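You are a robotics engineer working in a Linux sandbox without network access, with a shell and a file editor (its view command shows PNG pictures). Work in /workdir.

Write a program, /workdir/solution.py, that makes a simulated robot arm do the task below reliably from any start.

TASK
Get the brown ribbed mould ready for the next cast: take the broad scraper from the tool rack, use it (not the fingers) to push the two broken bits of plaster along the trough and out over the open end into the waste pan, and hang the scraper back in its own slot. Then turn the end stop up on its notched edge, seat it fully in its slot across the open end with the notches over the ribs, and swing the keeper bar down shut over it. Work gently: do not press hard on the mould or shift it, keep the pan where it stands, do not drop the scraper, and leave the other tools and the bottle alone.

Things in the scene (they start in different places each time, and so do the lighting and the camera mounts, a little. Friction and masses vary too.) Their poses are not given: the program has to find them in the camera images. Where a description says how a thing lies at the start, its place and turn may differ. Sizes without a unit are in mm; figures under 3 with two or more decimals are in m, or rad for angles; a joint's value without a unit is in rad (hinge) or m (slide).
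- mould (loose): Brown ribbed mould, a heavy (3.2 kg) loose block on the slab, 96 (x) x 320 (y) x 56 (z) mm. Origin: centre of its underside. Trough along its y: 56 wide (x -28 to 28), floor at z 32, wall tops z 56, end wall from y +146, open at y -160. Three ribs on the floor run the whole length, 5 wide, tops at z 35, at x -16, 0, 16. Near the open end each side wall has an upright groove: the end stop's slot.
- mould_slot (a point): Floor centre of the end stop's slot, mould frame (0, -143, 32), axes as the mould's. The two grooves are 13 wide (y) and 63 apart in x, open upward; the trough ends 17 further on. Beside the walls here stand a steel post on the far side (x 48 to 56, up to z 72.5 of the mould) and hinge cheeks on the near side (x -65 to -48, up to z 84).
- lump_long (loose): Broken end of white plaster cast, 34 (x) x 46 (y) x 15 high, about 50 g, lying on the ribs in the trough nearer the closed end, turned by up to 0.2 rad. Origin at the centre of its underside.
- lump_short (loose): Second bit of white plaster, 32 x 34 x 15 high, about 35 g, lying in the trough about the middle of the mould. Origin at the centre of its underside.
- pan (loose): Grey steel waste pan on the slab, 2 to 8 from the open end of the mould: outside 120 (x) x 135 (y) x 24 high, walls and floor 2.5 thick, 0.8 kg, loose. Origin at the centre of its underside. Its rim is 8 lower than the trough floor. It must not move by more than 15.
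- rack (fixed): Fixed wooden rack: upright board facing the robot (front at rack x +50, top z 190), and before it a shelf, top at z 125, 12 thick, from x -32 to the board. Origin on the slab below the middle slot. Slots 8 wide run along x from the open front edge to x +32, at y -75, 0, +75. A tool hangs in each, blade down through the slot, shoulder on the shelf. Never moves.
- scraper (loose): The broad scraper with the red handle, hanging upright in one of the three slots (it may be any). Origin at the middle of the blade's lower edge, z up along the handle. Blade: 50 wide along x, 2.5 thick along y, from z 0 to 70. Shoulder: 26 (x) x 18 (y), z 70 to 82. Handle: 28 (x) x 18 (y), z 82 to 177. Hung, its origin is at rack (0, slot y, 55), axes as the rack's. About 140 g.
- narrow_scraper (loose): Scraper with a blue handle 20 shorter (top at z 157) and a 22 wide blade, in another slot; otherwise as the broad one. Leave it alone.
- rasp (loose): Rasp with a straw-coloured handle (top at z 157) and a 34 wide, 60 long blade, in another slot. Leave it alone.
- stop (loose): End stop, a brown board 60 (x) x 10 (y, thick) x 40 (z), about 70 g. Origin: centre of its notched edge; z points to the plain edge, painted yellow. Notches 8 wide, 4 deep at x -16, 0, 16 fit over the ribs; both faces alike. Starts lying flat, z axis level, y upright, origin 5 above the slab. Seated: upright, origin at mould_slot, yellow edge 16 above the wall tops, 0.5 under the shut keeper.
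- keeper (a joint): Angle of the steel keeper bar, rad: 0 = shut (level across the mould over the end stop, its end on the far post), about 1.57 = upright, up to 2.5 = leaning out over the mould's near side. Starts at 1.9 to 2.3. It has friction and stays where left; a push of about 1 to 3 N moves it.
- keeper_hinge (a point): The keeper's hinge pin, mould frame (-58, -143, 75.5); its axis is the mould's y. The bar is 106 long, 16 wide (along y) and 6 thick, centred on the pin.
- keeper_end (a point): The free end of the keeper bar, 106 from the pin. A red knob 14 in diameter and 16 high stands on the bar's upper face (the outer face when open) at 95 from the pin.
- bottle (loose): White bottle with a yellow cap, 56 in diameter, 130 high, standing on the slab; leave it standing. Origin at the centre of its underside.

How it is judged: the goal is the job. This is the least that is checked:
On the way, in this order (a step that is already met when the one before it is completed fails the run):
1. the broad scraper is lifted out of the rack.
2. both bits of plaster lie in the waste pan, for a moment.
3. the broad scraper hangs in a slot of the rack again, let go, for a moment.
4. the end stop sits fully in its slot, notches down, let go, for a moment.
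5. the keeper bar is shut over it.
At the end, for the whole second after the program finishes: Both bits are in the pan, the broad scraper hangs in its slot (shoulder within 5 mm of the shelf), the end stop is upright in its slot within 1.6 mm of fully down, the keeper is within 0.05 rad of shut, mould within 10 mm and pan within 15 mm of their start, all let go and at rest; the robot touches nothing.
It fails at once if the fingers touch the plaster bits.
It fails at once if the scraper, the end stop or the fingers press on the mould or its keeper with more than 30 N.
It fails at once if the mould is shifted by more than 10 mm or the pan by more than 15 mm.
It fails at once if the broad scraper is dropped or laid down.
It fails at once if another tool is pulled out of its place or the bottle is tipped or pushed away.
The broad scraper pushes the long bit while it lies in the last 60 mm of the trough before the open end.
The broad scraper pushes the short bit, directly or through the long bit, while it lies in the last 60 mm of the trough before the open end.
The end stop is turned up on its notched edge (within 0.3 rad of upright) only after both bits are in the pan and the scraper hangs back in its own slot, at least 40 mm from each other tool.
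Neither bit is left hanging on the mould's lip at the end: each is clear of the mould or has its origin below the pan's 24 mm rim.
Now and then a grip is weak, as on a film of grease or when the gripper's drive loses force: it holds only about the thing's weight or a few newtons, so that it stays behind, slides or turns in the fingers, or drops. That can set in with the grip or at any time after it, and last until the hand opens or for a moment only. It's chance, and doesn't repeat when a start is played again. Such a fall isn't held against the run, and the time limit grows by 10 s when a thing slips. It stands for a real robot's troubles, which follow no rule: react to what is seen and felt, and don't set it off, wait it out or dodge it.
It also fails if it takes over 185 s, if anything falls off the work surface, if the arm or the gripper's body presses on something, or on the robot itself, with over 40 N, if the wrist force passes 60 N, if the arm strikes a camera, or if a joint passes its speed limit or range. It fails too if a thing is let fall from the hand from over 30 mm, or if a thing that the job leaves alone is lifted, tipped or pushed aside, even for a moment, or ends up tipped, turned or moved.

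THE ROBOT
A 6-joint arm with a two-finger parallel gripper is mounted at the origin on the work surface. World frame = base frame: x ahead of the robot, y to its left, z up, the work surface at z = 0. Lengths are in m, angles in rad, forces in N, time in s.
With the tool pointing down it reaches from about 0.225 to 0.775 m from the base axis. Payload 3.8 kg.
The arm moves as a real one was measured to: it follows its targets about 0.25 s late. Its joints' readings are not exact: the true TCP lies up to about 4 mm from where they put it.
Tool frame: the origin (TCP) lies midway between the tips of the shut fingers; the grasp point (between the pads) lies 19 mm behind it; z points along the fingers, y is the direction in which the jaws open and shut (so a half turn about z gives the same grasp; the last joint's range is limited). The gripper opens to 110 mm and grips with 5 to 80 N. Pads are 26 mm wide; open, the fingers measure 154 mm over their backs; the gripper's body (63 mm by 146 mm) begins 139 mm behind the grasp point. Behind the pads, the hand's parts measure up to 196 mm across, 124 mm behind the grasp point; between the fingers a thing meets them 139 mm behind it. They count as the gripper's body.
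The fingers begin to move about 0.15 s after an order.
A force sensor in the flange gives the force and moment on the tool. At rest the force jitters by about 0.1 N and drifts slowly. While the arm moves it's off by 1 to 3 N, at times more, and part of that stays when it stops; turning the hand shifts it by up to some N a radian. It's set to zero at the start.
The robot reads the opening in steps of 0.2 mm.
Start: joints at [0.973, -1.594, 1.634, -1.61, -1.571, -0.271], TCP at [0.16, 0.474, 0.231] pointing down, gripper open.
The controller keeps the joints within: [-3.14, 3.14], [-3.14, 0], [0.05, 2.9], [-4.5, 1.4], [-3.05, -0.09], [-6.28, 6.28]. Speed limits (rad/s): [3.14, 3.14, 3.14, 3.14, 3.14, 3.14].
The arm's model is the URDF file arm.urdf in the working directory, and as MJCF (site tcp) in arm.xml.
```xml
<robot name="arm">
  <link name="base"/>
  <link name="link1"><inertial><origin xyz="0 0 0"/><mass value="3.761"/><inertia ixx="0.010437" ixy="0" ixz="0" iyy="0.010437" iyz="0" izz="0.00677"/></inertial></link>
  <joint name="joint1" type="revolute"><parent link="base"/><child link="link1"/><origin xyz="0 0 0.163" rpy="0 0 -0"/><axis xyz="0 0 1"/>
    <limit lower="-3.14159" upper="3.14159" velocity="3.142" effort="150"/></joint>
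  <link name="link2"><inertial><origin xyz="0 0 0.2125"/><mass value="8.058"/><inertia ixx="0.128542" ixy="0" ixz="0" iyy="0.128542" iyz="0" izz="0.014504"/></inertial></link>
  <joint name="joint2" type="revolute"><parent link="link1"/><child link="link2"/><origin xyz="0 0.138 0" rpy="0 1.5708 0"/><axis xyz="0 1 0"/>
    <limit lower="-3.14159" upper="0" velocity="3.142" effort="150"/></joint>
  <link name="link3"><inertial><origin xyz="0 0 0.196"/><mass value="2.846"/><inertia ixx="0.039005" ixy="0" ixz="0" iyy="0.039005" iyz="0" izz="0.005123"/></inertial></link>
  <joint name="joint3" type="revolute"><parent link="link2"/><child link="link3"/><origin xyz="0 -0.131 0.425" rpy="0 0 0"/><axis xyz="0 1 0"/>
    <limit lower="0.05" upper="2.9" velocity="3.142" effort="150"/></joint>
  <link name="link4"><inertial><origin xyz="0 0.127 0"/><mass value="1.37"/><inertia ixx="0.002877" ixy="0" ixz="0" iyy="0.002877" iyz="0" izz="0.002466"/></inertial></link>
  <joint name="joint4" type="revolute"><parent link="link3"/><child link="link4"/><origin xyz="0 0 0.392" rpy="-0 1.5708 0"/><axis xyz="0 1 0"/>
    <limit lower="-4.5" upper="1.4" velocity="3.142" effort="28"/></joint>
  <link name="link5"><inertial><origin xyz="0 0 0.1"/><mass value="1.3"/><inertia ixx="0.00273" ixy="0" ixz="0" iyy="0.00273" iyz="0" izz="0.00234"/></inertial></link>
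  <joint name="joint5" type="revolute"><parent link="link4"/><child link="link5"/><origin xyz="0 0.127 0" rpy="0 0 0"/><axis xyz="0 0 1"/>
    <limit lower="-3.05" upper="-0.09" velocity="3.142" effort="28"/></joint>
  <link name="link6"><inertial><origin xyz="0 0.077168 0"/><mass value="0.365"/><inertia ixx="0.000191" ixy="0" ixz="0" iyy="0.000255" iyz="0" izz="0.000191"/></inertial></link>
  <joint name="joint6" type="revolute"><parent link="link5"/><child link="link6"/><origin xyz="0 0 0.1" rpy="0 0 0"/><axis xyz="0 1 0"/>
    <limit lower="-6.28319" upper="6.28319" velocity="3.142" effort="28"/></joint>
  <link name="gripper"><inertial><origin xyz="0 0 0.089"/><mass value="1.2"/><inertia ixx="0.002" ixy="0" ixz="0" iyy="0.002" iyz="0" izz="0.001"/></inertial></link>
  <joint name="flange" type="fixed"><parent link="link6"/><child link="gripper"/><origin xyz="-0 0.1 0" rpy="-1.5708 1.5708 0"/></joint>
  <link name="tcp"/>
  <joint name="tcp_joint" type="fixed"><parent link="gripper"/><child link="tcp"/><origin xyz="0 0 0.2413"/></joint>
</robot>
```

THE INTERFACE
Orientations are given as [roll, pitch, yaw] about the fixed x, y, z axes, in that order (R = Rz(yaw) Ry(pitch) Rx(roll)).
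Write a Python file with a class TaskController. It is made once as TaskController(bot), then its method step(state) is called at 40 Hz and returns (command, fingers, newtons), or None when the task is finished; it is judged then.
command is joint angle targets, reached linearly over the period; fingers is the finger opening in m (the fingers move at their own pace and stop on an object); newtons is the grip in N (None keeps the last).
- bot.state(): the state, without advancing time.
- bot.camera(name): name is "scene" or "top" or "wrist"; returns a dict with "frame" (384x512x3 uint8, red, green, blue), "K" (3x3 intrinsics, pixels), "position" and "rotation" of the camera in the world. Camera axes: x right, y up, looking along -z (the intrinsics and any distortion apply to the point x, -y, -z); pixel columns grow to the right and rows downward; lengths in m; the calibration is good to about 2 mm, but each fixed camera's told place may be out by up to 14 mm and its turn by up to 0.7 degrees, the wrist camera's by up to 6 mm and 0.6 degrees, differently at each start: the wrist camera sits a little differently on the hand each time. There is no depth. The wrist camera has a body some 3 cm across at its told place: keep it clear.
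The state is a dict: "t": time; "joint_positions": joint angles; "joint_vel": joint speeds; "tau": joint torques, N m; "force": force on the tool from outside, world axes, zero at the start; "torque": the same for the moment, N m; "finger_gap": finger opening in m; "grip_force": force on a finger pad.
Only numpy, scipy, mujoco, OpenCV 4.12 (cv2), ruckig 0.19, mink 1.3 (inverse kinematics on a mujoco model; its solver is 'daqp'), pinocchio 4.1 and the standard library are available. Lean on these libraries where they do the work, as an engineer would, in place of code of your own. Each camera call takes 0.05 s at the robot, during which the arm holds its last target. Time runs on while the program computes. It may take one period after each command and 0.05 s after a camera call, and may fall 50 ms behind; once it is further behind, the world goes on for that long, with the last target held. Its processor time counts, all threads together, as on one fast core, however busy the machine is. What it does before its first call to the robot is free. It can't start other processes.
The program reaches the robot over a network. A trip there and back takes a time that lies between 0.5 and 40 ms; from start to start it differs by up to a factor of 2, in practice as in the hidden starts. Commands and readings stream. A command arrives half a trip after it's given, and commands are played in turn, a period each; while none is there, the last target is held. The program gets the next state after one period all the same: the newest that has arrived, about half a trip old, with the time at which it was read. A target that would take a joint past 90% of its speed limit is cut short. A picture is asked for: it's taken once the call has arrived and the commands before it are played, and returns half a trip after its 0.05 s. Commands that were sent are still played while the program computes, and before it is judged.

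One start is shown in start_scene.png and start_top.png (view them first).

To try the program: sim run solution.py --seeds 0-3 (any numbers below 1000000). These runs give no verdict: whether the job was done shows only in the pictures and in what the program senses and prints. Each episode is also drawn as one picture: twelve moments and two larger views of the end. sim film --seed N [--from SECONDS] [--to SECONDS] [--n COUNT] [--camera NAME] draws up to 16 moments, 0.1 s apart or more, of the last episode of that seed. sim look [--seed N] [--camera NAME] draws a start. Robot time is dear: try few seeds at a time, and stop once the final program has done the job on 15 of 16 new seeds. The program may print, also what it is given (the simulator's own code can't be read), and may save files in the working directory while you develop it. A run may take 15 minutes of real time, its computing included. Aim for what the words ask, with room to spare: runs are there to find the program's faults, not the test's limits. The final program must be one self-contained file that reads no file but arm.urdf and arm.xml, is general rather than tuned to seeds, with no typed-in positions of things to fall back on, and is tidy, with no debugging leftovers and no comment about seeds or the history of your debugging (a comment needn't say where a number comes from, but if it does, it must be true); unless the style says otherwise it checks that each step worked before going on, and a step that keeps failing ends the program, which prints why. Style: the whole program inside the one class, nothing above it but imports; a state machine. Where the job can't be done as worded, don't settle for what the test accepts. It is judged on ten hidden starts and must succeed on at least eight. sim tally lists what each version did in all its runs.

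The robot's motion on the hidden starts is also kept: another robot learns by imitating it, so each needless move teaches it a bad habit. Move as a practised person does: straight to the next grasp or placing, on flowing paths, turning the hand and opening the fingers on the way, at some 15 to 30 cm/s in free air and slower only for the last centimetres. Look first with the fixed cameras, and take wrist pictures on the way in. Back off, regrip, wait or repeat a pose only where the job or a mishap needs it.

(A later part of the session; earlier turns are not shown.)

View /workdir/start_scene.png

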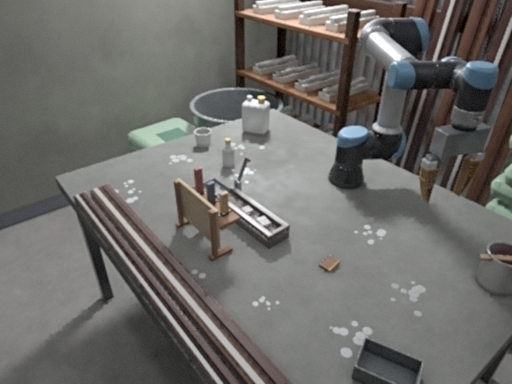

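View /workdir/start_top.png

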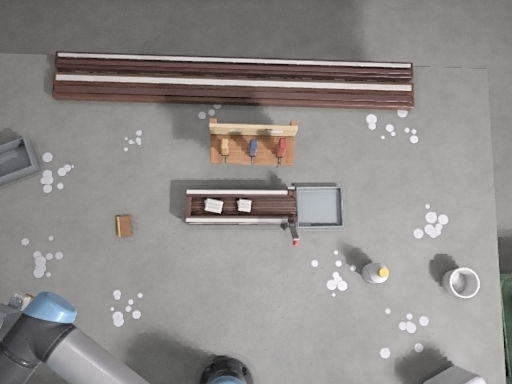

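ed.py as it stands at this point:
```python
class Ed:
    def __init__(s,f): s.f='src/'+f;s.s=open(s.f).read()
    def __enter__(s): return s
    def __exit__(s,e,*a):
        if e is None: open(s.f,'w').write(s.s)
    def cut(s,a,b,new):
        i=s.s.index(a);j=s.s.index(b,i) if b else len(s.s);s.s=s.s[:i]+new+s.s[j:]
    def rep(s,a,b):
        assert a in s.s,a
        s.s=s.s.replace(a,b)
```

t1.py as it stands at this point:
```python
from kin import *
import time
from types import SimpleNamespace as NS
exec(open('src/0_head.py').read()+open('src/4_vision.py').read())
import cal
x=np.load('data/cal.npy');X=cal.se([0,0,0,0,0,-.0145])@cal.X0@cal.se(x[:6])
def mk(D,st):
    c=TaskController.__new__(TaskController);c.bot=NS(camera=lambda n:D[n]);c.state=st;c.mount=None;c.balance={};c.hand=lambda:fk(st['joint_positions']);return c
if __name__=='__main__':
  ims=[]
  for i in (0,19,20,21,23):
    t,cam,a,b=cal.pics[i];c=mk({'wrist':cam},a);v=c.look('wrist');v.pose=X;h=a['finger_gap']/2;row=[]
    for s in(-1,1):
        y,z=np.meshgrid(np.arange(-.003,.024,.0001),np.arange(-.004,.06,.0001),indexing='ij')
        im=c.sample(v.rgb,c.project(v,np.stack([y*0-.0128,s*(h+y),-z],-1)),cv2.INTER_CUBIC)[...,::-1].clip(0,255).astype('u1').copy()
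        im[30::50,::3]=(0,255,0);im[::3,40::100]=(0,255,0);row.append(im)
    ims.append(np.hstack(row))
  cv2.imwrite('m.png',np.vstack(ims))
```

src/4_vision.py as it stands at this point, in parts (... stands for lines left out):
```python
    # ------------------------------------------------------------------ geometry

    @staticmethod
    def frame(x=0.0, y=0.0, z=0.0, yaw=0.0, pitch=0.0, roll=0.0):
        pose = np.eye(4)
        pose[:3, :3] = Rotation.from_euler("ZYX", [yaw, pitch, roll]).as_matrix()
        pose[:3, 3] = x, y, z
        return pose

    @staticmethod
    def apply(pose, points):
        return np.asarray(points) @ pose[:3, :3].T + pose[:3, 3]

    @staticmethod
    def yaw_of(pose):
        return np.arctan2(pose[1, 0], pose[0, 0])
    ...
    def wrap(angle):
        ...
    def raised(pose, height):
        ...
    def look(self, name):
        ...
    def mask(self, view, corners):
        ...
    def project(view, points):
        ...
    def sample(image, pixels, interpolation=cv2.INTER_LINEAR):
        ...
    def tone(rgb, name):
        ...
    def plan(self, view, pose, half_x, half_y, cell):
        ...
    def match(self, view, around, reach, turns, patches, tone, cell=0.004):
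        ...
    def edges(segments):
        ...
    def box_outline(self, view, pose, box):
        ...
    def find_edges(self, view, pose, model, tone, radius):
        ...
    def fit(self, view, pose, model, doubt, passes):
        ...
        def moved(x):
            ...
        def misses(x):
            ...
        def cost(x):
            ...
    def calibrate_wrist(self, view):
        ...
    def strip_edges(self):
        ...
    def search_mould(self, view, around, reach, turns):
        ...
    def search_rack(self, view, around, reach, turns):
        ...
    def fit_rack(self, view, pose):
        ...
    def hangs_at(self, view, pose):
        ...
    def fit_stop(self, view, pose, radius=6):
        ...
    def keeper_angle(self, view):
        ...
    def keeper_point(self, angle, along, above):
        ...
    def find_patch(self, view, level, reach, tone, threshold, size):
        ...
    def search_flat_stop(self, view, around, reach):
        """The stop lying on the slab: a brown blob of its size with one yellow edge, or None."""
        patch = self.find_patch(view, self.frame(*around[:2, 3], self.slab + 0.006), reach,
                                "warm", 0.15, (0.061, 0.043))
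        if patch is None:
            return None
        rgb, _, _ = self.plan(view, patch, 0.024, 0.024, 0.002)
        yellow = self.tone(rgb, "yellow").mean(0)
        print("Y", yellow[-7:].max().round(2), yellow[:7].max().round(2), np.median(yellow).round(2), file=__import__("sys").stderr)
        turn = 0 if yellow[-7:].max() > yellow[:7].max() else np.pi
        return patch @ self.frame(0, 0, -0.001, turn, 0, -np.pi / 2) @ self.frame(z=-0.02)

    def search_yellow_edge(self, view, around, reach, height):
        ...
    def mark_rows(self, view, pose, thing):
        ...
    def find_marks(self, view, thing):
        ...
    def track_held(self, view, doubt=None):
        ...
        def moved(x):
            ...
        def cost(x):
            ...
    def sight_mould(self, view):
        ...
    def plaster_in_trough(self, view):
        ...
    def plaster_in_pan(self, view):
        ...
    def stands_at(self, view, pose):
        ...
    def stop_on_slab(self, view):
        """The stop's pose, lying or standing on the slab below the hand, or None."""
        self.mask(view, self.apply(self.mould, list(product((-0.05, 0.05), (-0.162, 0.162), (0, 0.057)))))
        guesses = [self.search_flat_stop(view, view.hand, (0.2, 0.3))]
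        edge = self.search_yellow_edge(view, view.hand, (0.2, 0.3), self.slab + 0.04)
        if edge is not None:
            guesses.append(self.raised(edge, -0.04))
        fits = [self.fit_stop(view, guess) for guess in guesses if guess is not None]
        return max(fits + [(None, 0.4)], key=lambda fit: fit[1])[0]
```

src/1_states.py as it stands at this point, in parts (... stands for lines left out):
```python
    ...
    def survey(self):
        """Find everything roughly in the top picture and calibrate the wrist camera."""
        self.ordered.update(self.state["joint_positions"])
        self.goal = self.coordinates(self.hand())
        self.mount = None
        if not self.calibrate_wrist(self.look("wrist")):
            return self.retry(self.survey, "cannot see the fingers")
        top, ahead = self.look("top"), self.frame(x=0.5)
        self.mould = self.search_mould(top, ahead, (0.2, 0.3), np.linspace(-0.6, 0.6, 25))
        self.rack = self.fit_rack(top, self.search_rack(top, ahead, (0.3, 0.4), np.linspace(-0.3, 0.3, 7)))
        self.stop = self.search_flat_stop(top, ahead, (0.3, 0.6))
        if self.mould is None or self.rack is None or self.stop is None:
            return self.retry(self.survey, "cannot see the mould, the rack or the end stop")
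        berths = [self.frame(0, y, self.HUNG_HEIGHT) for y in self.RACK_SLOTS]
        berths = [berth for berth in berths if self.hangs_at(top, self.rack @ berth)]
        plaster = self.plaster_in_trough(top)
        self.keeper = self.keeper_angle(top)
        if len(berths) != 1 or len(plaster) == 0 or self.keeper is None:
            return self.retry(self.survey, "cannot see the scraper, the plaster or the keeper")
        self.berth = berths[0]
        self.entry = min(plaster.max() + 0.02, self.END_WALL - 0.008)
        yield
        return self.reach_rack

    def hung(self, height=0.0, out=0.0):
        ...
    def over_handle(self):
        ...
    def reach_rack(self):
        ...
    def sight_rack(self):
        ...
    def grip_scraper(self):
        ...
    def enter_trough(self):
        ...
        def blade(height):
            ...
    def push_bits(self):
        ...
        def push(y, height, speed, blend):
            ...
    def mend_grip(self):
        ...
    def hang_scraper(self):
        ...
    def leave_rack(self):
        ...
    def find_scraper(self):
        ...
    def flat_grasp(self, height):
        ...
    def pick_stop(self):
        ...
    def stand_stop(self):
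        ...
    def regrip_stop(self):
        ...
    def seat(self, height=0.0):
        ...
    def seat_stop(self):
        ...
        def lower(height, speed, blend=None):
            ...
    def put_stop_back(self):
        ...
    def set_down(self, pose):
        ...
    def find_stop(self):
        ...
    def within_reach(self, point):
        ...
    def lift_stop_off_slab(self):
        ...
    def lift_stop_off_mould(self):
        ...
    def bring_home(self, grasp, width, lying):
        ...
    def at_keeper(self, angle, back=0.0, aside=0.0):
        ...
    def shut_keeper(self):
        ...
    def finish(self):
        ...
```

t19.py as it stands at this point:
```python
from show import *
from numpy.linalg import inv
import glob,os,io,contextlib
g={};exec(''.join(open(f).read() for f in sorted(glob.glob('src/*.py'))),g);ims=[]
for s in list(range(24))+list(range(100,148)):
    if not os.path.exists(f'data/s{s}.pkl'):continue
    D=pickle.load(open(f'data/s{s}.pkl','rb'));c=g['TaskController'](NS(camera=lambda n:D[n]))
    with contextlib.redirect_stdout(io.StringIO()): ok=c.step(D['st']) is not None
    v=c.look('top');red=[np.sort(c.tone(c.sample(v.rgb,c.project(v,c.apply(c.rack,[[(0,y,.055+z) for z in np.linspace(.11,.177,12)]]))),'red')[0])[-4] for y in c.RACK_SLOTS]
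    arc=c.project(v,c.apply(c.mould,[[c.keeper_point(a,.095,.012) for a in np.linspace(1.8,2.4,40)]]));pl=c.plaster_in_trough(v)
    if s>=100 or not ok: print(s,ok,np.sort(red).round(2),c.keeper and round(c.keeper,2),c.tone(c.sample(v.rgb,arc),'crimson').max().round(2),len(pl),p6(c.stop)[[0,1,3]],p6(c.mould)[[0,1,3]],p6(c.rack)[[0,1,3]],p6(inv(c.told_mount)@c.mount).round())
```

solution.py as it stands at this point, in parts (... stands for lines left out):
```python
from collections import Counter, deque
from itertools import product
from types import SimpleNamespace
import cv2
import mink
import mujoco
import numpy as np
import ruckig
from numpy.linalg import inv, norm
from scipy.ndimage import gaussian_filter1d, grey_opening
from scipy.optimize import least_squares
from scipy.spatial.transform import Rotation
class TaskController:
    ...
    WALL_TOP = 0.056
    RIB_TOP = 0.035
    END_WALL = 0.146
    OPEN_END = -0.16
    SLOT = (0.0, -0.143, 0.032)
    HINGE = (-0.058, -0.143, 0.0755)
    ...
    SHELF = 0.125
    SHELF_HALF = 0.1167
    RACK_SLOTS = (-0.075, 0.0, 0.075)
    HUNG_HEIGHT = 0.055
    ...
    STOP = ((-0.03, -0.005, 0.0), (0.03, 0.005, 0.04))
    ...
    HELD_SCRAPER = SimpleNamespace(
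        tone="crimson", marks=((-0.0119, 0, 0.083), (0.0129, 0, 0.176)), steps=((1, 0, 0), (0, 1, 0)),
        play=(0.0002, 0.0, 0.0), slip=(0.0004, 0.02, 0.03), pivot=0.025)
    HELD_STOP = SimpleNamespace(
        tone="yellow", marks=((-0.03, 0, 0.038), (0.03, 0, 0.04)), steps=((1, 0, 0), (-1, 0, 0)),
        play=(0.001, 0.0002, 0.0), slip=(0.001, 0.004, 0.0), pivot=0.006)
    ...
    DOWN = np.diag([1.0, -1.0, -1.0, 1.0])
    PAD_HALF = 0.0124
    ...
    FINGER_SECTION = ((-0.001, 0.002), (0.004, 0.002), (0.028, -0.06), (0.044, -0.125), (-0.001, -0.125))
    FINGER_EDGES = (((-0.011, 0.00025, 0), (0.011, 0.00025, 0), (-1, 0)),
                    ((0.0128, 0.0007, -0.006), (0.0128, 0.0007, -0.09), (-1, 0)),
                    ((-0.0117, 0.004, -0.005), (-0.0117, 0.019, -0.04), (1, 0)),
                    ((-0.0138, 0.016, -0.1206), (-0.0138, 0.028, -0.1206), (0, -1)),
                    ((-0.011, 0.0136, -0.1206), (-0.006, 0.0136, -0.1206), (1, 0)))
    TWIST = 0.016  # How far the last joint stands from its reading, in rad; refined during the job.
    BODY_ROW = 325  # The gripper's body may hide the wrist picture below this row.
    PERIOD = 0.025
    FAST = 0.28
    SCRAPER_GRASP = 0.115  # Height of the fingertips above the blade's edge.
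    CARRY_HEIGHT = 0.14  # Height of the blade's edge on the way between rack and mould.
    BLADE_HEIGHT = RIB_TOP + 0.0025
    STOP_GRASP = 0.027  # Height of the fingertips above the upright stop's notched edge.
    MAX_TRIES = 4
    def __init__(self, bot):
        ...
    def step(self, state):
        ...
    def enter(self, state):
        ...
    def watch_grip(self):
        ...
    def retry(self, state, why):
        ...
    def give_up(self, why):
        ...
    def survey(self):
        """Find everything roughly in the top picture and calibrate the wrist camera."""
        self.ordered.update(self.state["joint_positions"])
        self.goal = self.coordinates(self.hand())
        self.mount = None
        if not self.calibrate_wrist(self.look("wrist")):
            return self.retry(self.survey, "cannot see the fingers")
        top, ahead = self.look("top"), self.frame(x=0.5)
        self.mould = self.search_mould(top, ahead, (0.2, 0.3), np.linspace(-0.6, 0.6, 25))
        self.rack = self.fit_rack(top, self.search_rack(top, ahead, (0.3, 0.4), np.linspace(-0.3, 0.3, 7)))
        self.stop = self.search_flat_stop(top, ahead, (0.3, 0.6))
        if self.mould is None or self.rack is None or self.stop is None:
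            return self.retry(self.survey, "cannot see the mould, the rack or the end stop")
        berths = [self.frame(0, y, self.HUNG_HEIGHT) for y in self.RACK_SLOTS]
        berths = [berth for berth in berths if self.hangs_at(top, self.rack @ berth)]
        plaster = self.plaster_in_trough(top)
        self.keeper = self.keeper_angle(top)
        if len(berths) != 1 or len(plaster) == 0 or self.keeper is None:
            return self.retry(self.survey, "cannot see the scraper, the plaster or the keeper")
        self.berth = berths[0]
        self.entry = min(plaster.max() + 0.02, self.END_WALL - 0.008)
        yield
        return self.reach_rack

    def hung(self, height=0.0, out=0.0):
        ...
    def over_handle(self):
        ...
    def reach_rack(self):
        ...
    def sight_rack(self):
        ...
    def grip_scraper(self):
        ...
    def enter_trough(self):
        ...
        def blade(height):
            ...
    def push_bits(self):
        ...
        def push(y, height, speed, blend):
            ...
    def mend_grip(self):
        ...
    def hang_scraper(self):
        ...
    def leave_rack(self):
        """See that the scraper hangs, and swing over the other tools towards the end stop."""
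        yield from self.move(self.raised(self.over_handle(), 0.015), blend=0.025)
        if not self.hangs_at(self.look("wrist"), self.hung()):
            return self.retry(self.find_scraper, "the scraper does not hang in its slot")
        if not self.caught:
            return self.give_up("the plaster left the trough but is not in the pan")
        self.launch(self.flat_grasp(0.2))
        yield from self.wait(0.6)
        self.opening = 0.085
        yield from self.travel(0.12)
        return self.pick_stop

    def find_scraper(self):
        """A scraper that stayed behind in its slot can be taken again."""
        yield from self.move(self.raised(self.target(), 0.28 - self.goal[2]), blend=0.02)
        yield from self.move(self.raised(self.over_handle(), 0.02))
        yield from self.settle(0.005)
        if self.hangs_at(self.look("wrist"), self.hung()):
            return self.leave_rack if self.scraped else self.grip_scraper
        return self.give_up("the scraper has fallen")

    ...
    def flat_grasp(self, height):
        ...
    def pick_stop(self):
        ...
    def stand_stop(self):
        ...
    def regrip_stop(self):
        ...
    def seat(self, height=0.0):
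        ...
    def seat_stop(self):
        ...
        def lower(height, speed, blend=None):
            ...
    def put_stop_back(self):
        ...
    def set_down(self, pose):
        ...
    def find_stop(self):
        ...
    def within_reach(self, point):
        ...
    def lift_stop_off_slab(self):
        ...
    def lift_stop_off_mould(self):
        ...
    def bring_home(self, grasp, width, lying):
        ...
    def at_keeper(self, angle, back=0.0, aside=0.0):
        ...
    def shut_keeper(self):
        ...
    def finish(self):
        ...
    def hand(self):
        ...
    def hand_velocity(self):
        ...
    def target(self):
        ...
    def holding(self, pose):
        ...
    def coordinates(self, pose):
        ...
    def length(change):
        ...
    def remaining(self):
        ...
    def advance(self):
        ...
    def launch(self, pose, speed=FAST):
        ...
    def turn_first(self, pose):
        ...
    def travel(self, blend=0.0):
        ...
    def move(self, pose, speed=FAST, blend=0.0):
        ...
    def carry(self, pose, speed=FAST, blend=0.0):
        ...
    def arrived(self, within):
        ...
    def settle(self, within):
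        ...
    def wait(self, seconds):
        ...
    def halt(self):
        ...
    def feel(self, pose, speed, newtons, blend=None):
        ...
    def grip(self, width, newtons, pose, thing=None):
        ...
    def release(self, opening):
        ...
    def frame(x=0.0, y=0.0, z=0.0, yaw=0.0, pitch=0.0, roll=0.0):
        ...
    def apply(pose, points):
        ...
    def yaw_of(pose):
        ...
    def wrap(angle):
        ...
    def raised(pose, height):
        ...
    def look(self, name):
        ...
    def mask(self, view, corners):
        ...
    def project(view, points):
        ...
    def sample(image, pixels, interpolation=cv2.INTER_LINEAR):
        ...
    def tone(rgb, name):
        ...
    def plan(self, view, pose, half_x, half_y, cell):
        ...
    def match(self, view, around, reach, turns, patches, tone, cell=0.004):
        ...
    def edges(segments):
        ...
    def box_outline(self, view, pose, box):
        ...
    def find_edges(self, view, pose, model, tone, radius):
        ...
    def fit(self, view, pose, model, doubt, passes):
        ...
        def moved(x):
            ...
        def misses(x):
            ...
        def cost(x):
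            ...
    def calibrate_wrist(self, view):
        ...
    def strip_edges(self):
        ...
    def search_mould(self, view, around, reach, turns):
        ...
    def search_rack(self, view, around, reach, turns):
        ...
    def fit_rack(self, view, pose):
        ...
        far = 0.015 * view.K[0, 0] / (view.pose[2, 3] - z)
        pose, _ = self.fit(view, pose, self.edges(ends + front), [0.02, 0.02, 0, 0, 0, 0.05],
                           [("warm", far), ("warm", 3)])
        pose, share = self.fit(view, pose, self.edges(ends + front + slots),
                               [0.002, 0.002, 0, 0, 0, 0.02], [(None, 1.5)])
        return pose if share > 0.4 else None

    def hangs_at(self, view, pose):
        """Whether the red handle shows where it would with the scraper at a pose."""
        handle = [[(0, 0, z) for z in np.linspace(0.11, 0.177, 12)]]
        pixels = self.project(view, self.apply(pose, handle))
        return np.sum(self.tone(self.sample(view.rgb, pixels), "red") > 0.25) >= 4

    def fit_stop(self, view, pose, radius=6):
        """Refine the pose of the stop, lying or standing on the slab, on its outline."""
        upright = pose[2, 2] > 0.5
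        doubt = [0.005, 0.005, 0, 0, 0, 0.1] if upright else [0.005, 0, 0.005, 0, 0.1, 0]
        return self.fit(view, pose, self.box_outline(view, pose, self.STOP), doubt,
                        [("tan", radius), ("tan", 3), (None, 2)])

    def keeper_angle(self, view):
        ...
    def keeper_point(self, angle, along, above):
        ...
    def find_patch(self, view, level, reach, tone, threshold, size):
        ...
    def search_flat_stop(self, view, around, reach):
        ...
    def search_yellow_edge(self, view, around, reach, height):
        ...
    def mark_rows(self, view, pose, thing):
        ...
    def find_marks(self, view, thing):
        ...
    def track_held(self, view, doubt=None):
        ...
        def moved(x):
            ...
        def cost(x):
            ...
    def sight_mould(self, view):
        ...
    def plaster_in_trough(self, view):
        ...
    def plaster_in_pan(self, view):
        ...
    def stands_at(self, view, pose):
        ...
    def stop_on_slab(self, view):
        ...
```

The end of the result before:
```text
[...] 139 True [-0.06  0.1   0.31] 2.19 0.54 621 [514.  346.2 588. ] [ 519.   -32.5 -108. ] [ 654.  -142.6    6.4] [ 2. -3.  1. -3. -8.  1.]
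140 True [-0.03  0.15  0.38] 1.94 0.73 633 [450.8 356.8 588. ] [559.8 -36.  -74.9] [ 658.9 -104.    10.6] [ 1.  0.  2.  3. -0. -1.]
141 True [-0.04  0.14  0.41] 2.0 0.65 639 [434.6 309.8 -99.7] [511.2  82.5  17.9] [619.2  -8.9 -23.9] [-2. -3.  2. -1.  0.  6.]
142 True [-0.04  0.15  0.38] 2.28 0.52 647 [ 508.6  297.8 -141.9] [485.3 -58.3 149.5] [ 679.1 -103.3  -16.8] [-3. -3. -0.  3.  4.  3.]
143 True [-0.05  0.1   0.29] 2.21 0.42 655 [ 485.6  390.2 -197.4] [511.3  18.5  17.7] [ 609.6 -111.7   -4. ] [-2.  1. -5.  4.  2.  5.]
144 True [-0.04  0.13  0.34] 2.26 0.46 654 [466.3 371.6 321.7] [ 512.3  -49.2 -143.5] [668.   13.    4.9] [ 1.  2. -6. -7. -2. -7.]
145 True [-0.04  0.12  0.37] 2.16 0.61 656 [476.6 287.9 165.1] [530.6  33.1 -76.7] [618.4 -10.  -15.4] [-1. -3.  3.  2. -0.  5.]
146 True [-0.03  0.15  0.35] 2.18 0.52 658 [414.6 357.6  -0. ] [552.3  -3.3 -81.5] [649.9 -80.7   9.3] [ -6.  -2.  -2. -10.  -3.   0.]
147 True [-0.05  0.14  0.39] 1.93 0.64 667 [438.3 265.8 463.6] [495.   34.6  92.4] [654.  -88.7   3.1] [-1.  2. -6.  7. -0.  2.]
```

```bash
cd /workdir && grep -n 'print("Y"' src/*.py; python - <<'P'
from ed import Ed
with Ed('4_vision.py') as e:
    e.cut('        print("Y"','        turn = 0 if','')
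    e.rep('''        self.mask(view, self.apply(self.mould, list(product((-0.05, 0.05), (-0.162, 0.162), (0, 0.057)))))
        guesses''','''        self.mask_mould(view)
        guesses''')
    e.rep('''    @staticmethod
    def project(''','''    def mask_mould(self, view):
        self.mask(view, self.apply(self.mould, list(product((-0.05, 0.05), (-0.162, 0.162), (0, 0.057)))))

    @staticmethod
    def project(''')
    e.rep('''        turn = 0 if yellow''','''        if yellow.max() < 0.07:
            return None
        turn = 0 if yellow''')
with Ed('1_states.py') as e:
    e.rep('''        self.stop = self.search_flat_stop(top, ahead, (0.3, 0.6))
        if self.mould is None or self.rack is None or self.stop is None:
            return self.retry(self.survey, "cannot see the mould, the rack or the end stop")
''','''        if self.mould is None or self.rack is None:
            return self.retry(self.survey, "cannot see the mould or the rack")
''')
    e.rep('''        self.berth = berths[0]
''','''        self.mask_mould(top)
        self.stop = self.search_flat_stop(top, ahead, (0.3, 0.6))
        if self.stop is None:
            return self.retry(self.survey, "cannot see the end stop")
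        self.berth = berths[0]
''')
P
sed -i 's/if s>=100 or not ok: print/print/' t19.py; python t19.py 2>&1| grep -v leak | cut -c1-75
```

```text
src/4_vision.py:307:        print("Y", yellow[-7:].max().round(2), yellow[:7].max().round(2), np.median(yellow).round(2), file=__import__("sys").stderr)
0 True [-0.08  0.09  0.34] 2.34 0.35 637 [411.7 316.9 588. ] [ 555.4  -33.6
1 True [-0.02  0.14  0.39] 1.97 0.83 644 [420.  381.  610.7] [504.1  65.6 1
2 True [-0.03  0.15  0.38] 2.03 0.67 646 [ 424.2  341.6 -588. ] [542.  -87.
3 True [-0.03  0.18  0.39] 2.27 0.51 654 [449.7 382.  588. ] [ 581.   -58.2
4 True [-0.07  0.11  0.37] 2.07 0.65 632 [ 488.7  312.4 -197.4] [ 529.4  -3
5 True [-0.07  0.1   0.33] 2.31 0.5 640 [ 447.1  423.8 -152.6] [ 548.4  -33
6 True [-0.07  0.09  0.31] 1.94 0.46 679 [ 494.1  280.5 -278.3] [501.3 -15.
7 True [-0.05  0.13  0.39] 2.35 0.52 644 [ 469.4  370.5 -507.1] [ 560.   -1
8 True [-0.06  0.1   0.35] 2.03 0.58 665 [ 455.2  322.  -540.4] [508.9  11.
9 True [-0.03  0.14  0.4 ] 2.05 0.58 612 [485.8 366.  380.5] [590.2 -41.1 -
10 True [-0.03  0.13  0.35] 1.96 0.55 652 [434.4 342.6  90.7] [568.1 -17.6 
11 True [-0.02  0.14  0.39] 2.18 0.57 609 [468.5 308.2 404.9] [ 522.1    8.
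12 True [-0.03  0.15  0.39] 2.12 0.58 652 [ 508.4  367.7 -245. ] [528.   67
13 True [-0.05  0.13  0.37] 2.16 0.56 699 [544.8 423.  245. ] [577.6  75.1 
14 True [-0.08  0.1   0.4 ] 2.0 0.64 645 [474.3 390.8 588. ] [536.  -58.7 -
15 True [-0.02  0.12  0.35] 2.07 0.6 647 [ 494.9  351.4 -321.8] [ 572.4   4
16 True [-0.05  0.14  0.37] 2.2 0.6 642 [371.1 398.  588. ] [506.7  15.7  7
17 True [-0.07  0.08  0.31] 2.15 0.39 675 [ 458.7  390.4 -321.8] [ 505.6  -
18 True [-0.02  0.14  0.38] 2.23 0.52 631 [486.7 336.1 463.6] [ 532.6   36.
19 True [-0.04  0.13  0.37] 2.09 0.53 645 [ 445.3  289.8 -179.9] [ 564.5   
20 True [-0.03  0.15  0.38] 2.27 0.47 634 [490.9 299.   -0. ] [520.9   4.4 
21 True [-0.06  0.12  0.35] 2.1 0.55 643 [468.1 301.5 165.1] [518.8 -24.8  
22 True [-0.04  0.12  0.33] 2.02 0.54 680 [497.  346.7   0. ] [ 577.4  -32.
23 True [-0.05  0.11  0.35] 2.14 0.52 595 [453.8 354.7 551.7] [ 564.8  -40.
100 True [-0.04  0.13  0.34] 2.33 0.27 661 [461.7 249.3 380.5] [537.7  -1.2
101 True [-0.05  0.12  0.38] 2.08 0.58 617 [401.2 308.6 540.4] [502.4 -10.4
102 True [-0.04  0.1   0.32] 2.34 0.33 663 [ 473.   391.8 -165.1] [531.6  5
103 True [-0.07  0.1   0.37] 2.02 0.67 650 [519.5 354.2  99.7] [502.2 -48.5
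104 True [-0.02  0.16  0.39] 2.05 0.65 664 [ 466.5  348.7 -291.5] [497.3  6
105 True [-0.06  0.1   0.37] 2.11 0.7 639 [477.8 327.7  -0. ] [562.1  74.4 
106 True [-0.06  0.12  0.35] 2.22 0.65 637 [ 508.   422.  -404.9] [534.4 -3
107 True [-0.06  0.11  0.36] 2.03 0.47 637 [ 423.1  289.1 -674.7] [510.3 -5
108 True [-0.06  0.11  0.37] 2.05 0.68 647 [ 509.2  279.6 -463.6] [526.8  -
109 True [-0.02  0.15  0.41] 2.33 0.55 649 [ 483.3  298.8 -321.7] [556.7  3
110 True [-0.05  0.11  0.37] 2.08 0.62 598 [ 433.9  272.2 -380.5] [483.8  1
111 True [-0.02  0.14  0.38] 2.03 0.62 659 [ 474.8  336.4 -291.5] [508.5 -4
112 True [-0.05  0.13  0.37] 2.0 0.64 646 [ 514.4  350.7 -785.4] [ 526.7   
113 True [-0.04  0.12  0.36] 2.26 0.6 625 [506.6 339.8 110.7] [553.3 -80.2 
114 True [-0.08  0.11  0.37] 2.28 0.5 648 [ 468.1  299.4 -141.9] [507.7 -66
115 True [-0.05  0.11  0.37] 2.18 0.56 626 [421.6 387.7 463.6] [507.6  10.6
116 True [-0.05  0.1   0.34] 2.31 0.56 669 [527.1 318.8 110.7] [496.6  60. 
117 True [-0.04  0.14  0.37] 2.2 0.49 633 [ 499.9  284.4 -674.7] [498.7 -75
118 True [-0.02  0.15  0.4 ] 2.12 0.66 641 [460.9 338.9 519.1] [527.   54.8
119 True [-0.03  0.12  0.39] 1.96 0.71 637 [394.7 376.1 110.7] [526.4  21.4
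120 True [-0.05  0.11  0.37] 2.13 0.57 595 [ 488.6  391.  -245. ] [ 597.2 -
121 True [-0.03  0.15  0.36] 2.21 0.34 649 [ 428.8  349.1 -785.4] [571.5 -3
122 True [-0.05  0.09  0.31] 2.0 0.55 628 [500.  385.7  -0. ] [544.8  -6.8 
123 True [-0.06  0.12  0.37] 2.33 0.68 682 [523.9 352.6 674.7] [541.7 -39.1
124 True [-0.02  0.15  0.39] 2.21 0.62 653 [521.8 409.1 463.6] [543.3  -7.5
125 True [-0.05  0.11  0.34] 2.02 0.5 674 [503.  303.7 519.1] [ 544.4   11.
126 True [-0.07  0.1   0.31] 1.95 0.68 644 [523.3 346.2 266.3] [478.8  32.6
127 True [-0.07  0.09  0.35] 2.2 0.62 668 [466.4 276.6 321.8] [525.7 -16.7 
128 True [-0.08  0.1   0.34] 2.36 0.42 642 [515.3 336.3 463.6] [543.3 -26.8
129 True [-0.04  0.12  0.35] 2.26 0.5 636 [ 419.4  332.2 -588. ] [513.5 -55
130 True [-0.03  0.12  0.34] 2.11 0.6 622 [ 400.7  376.  -165.1] [495.3 -58
131 True [-0.06  0.11  0.37] 2.3 0.49 632 [394.1 305.7 321.8] [ 523.4    1.
132 True [-0.04  0.15  0.38] 2.25 0.59 653 [ 525.5  349.5 -321.8] [562.3  5
133 True [-0.05  0.12  0.32] 2.26 0.52 672 [559.4 407.1 321.8] [540.8  46.2
134 True [-0.07  0.1   0.38] 2.03 0.63 646 [497.  287.4   0. ] [486.7 -43.4
135 True [-0.03  0.15  0.37] 2.34 0.56 660 [513.9 413.7 245. ] [475.5 -80.5
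136 True [-0.05  0.11  0.34] 2.24 0.5 635 [ 512.7  378.9 -245. ] [532.8 -81
137 True [-0.05  0.12  0.37] 2.2 0.51 630 [436.  292.1 588. ] [507.7  -4.9 
138 True [-0.04  0.13  0.31] 2.03 0.51 658 [495.8 319.4 620.2] [545.2  28.9
139 True [-0.06  0.1   0.31] 2.19 0.54 621 [514.  346.2 588. ] [ 519.   -32
140 True [-0.03  0.15  0.38] 1.94 0.73 633 [450.8 356.8 588. ] [559.8 -36. 
141 True [-0.04  0.14  0.41] 2.0 0.65 639 [434.6 309.8 -99.7] [511.2  82.5 
142 True [-0.04  0.15  0.38] 2.28 0.52 647 [ 508.6  297.8 -141.9] [485.3 -5
143 True [-0.05  0.1   0.29] 2.21 0.42 655 [ 485.6  390.2 -197.4] [511.3  1
144 True [-0.04  0.13  0.34] 2.26 0.46 654 [466.3 371.6 321.7] [ 512.3  -49
145 True [-0.04  0.12  0.37] 2.16 0.61 656 [476.6 287.9 165.1] [530.6  33.1
146 True [-0.03  0.15  0.35] 2.18 0.52 658 [414.6 357.6  -0. ] [552.3  -3.3
147 True [-0.05  0.14  0.39] 1.93 0.64 667 [438.3 265.8 463.6] [495.   34.6
```

```bash
cd /workdir && python - <<'P'
from ed import Ed
with Ed('4_vision.py') as e:
    e.cut('    def hangs_at','    def fit_stop','''    def handle_redness(self, view, pose):
        """How red the picture is where the handle would show with the scraper at a pose."""
        handle = [[(0, 0, z) for z in np.linspace(0.11, 0.177, 12)]]
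        pixels = self.project(view, self.apply(pose, handle))
        return np.sort(self.tone(self.sample(view.rgb, pixels), "red")[0])[-4]

    def hangs_in_slot(self, view):
        return self.handle_redness(view, self.hung()) > 0.22

''')
with Ed('1_states.py') as e:
    e.rep('''        berths = [berth for berth in berths if self.hangs_at(top, self.rack @ berth)]
''','''        self.berth = max(berths, key=lambda berth: self.handle_redness(top, self.rack @ berth))
''')
    e.rep('len(berths) != 1 or','not self.hangs_in_slot(top) or')
    e.rep('        self.berth = berths[0]\n','')
    e.rep('self.hangs_at(self.look("wrist"), self.hung())','self.hangs_in_slot(self.look("wrist"))')
P
grep -n hangs_at src/*.py; python t19.py 2>&1| grep -c True; cat src/*.py > solution.py; sim run solution.py --seeds 100-101 2>&1 | grep -v -e leak -e nanobind
```

```text
72
seed 100: ran (38.84 s)
  peaks (forces smoothed over 0.04 s; joint_speed as a share of its limit): {'wrist_N': 10.33, 'joint_speed': 0.65}
  printed:
    37.4 s: the mould is ready
seed 101: ran (40.03 s)
  peaks (forces smoothed over 0.04 s; joint_speed as a share of its limit): {'wrist_N': 7.84, 'joint_speed': 0.67}
  printed:
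    38.6 s: the mould is ready
seed 100 drawn, picture: /workdir/pics/film_133_100.png
seed 101 drawn, picture: /workdir/pics/film_133_101.png
2 run
```

View /workdir/pics/film_133_100.png

View /workdir/pics/film_133_101.png

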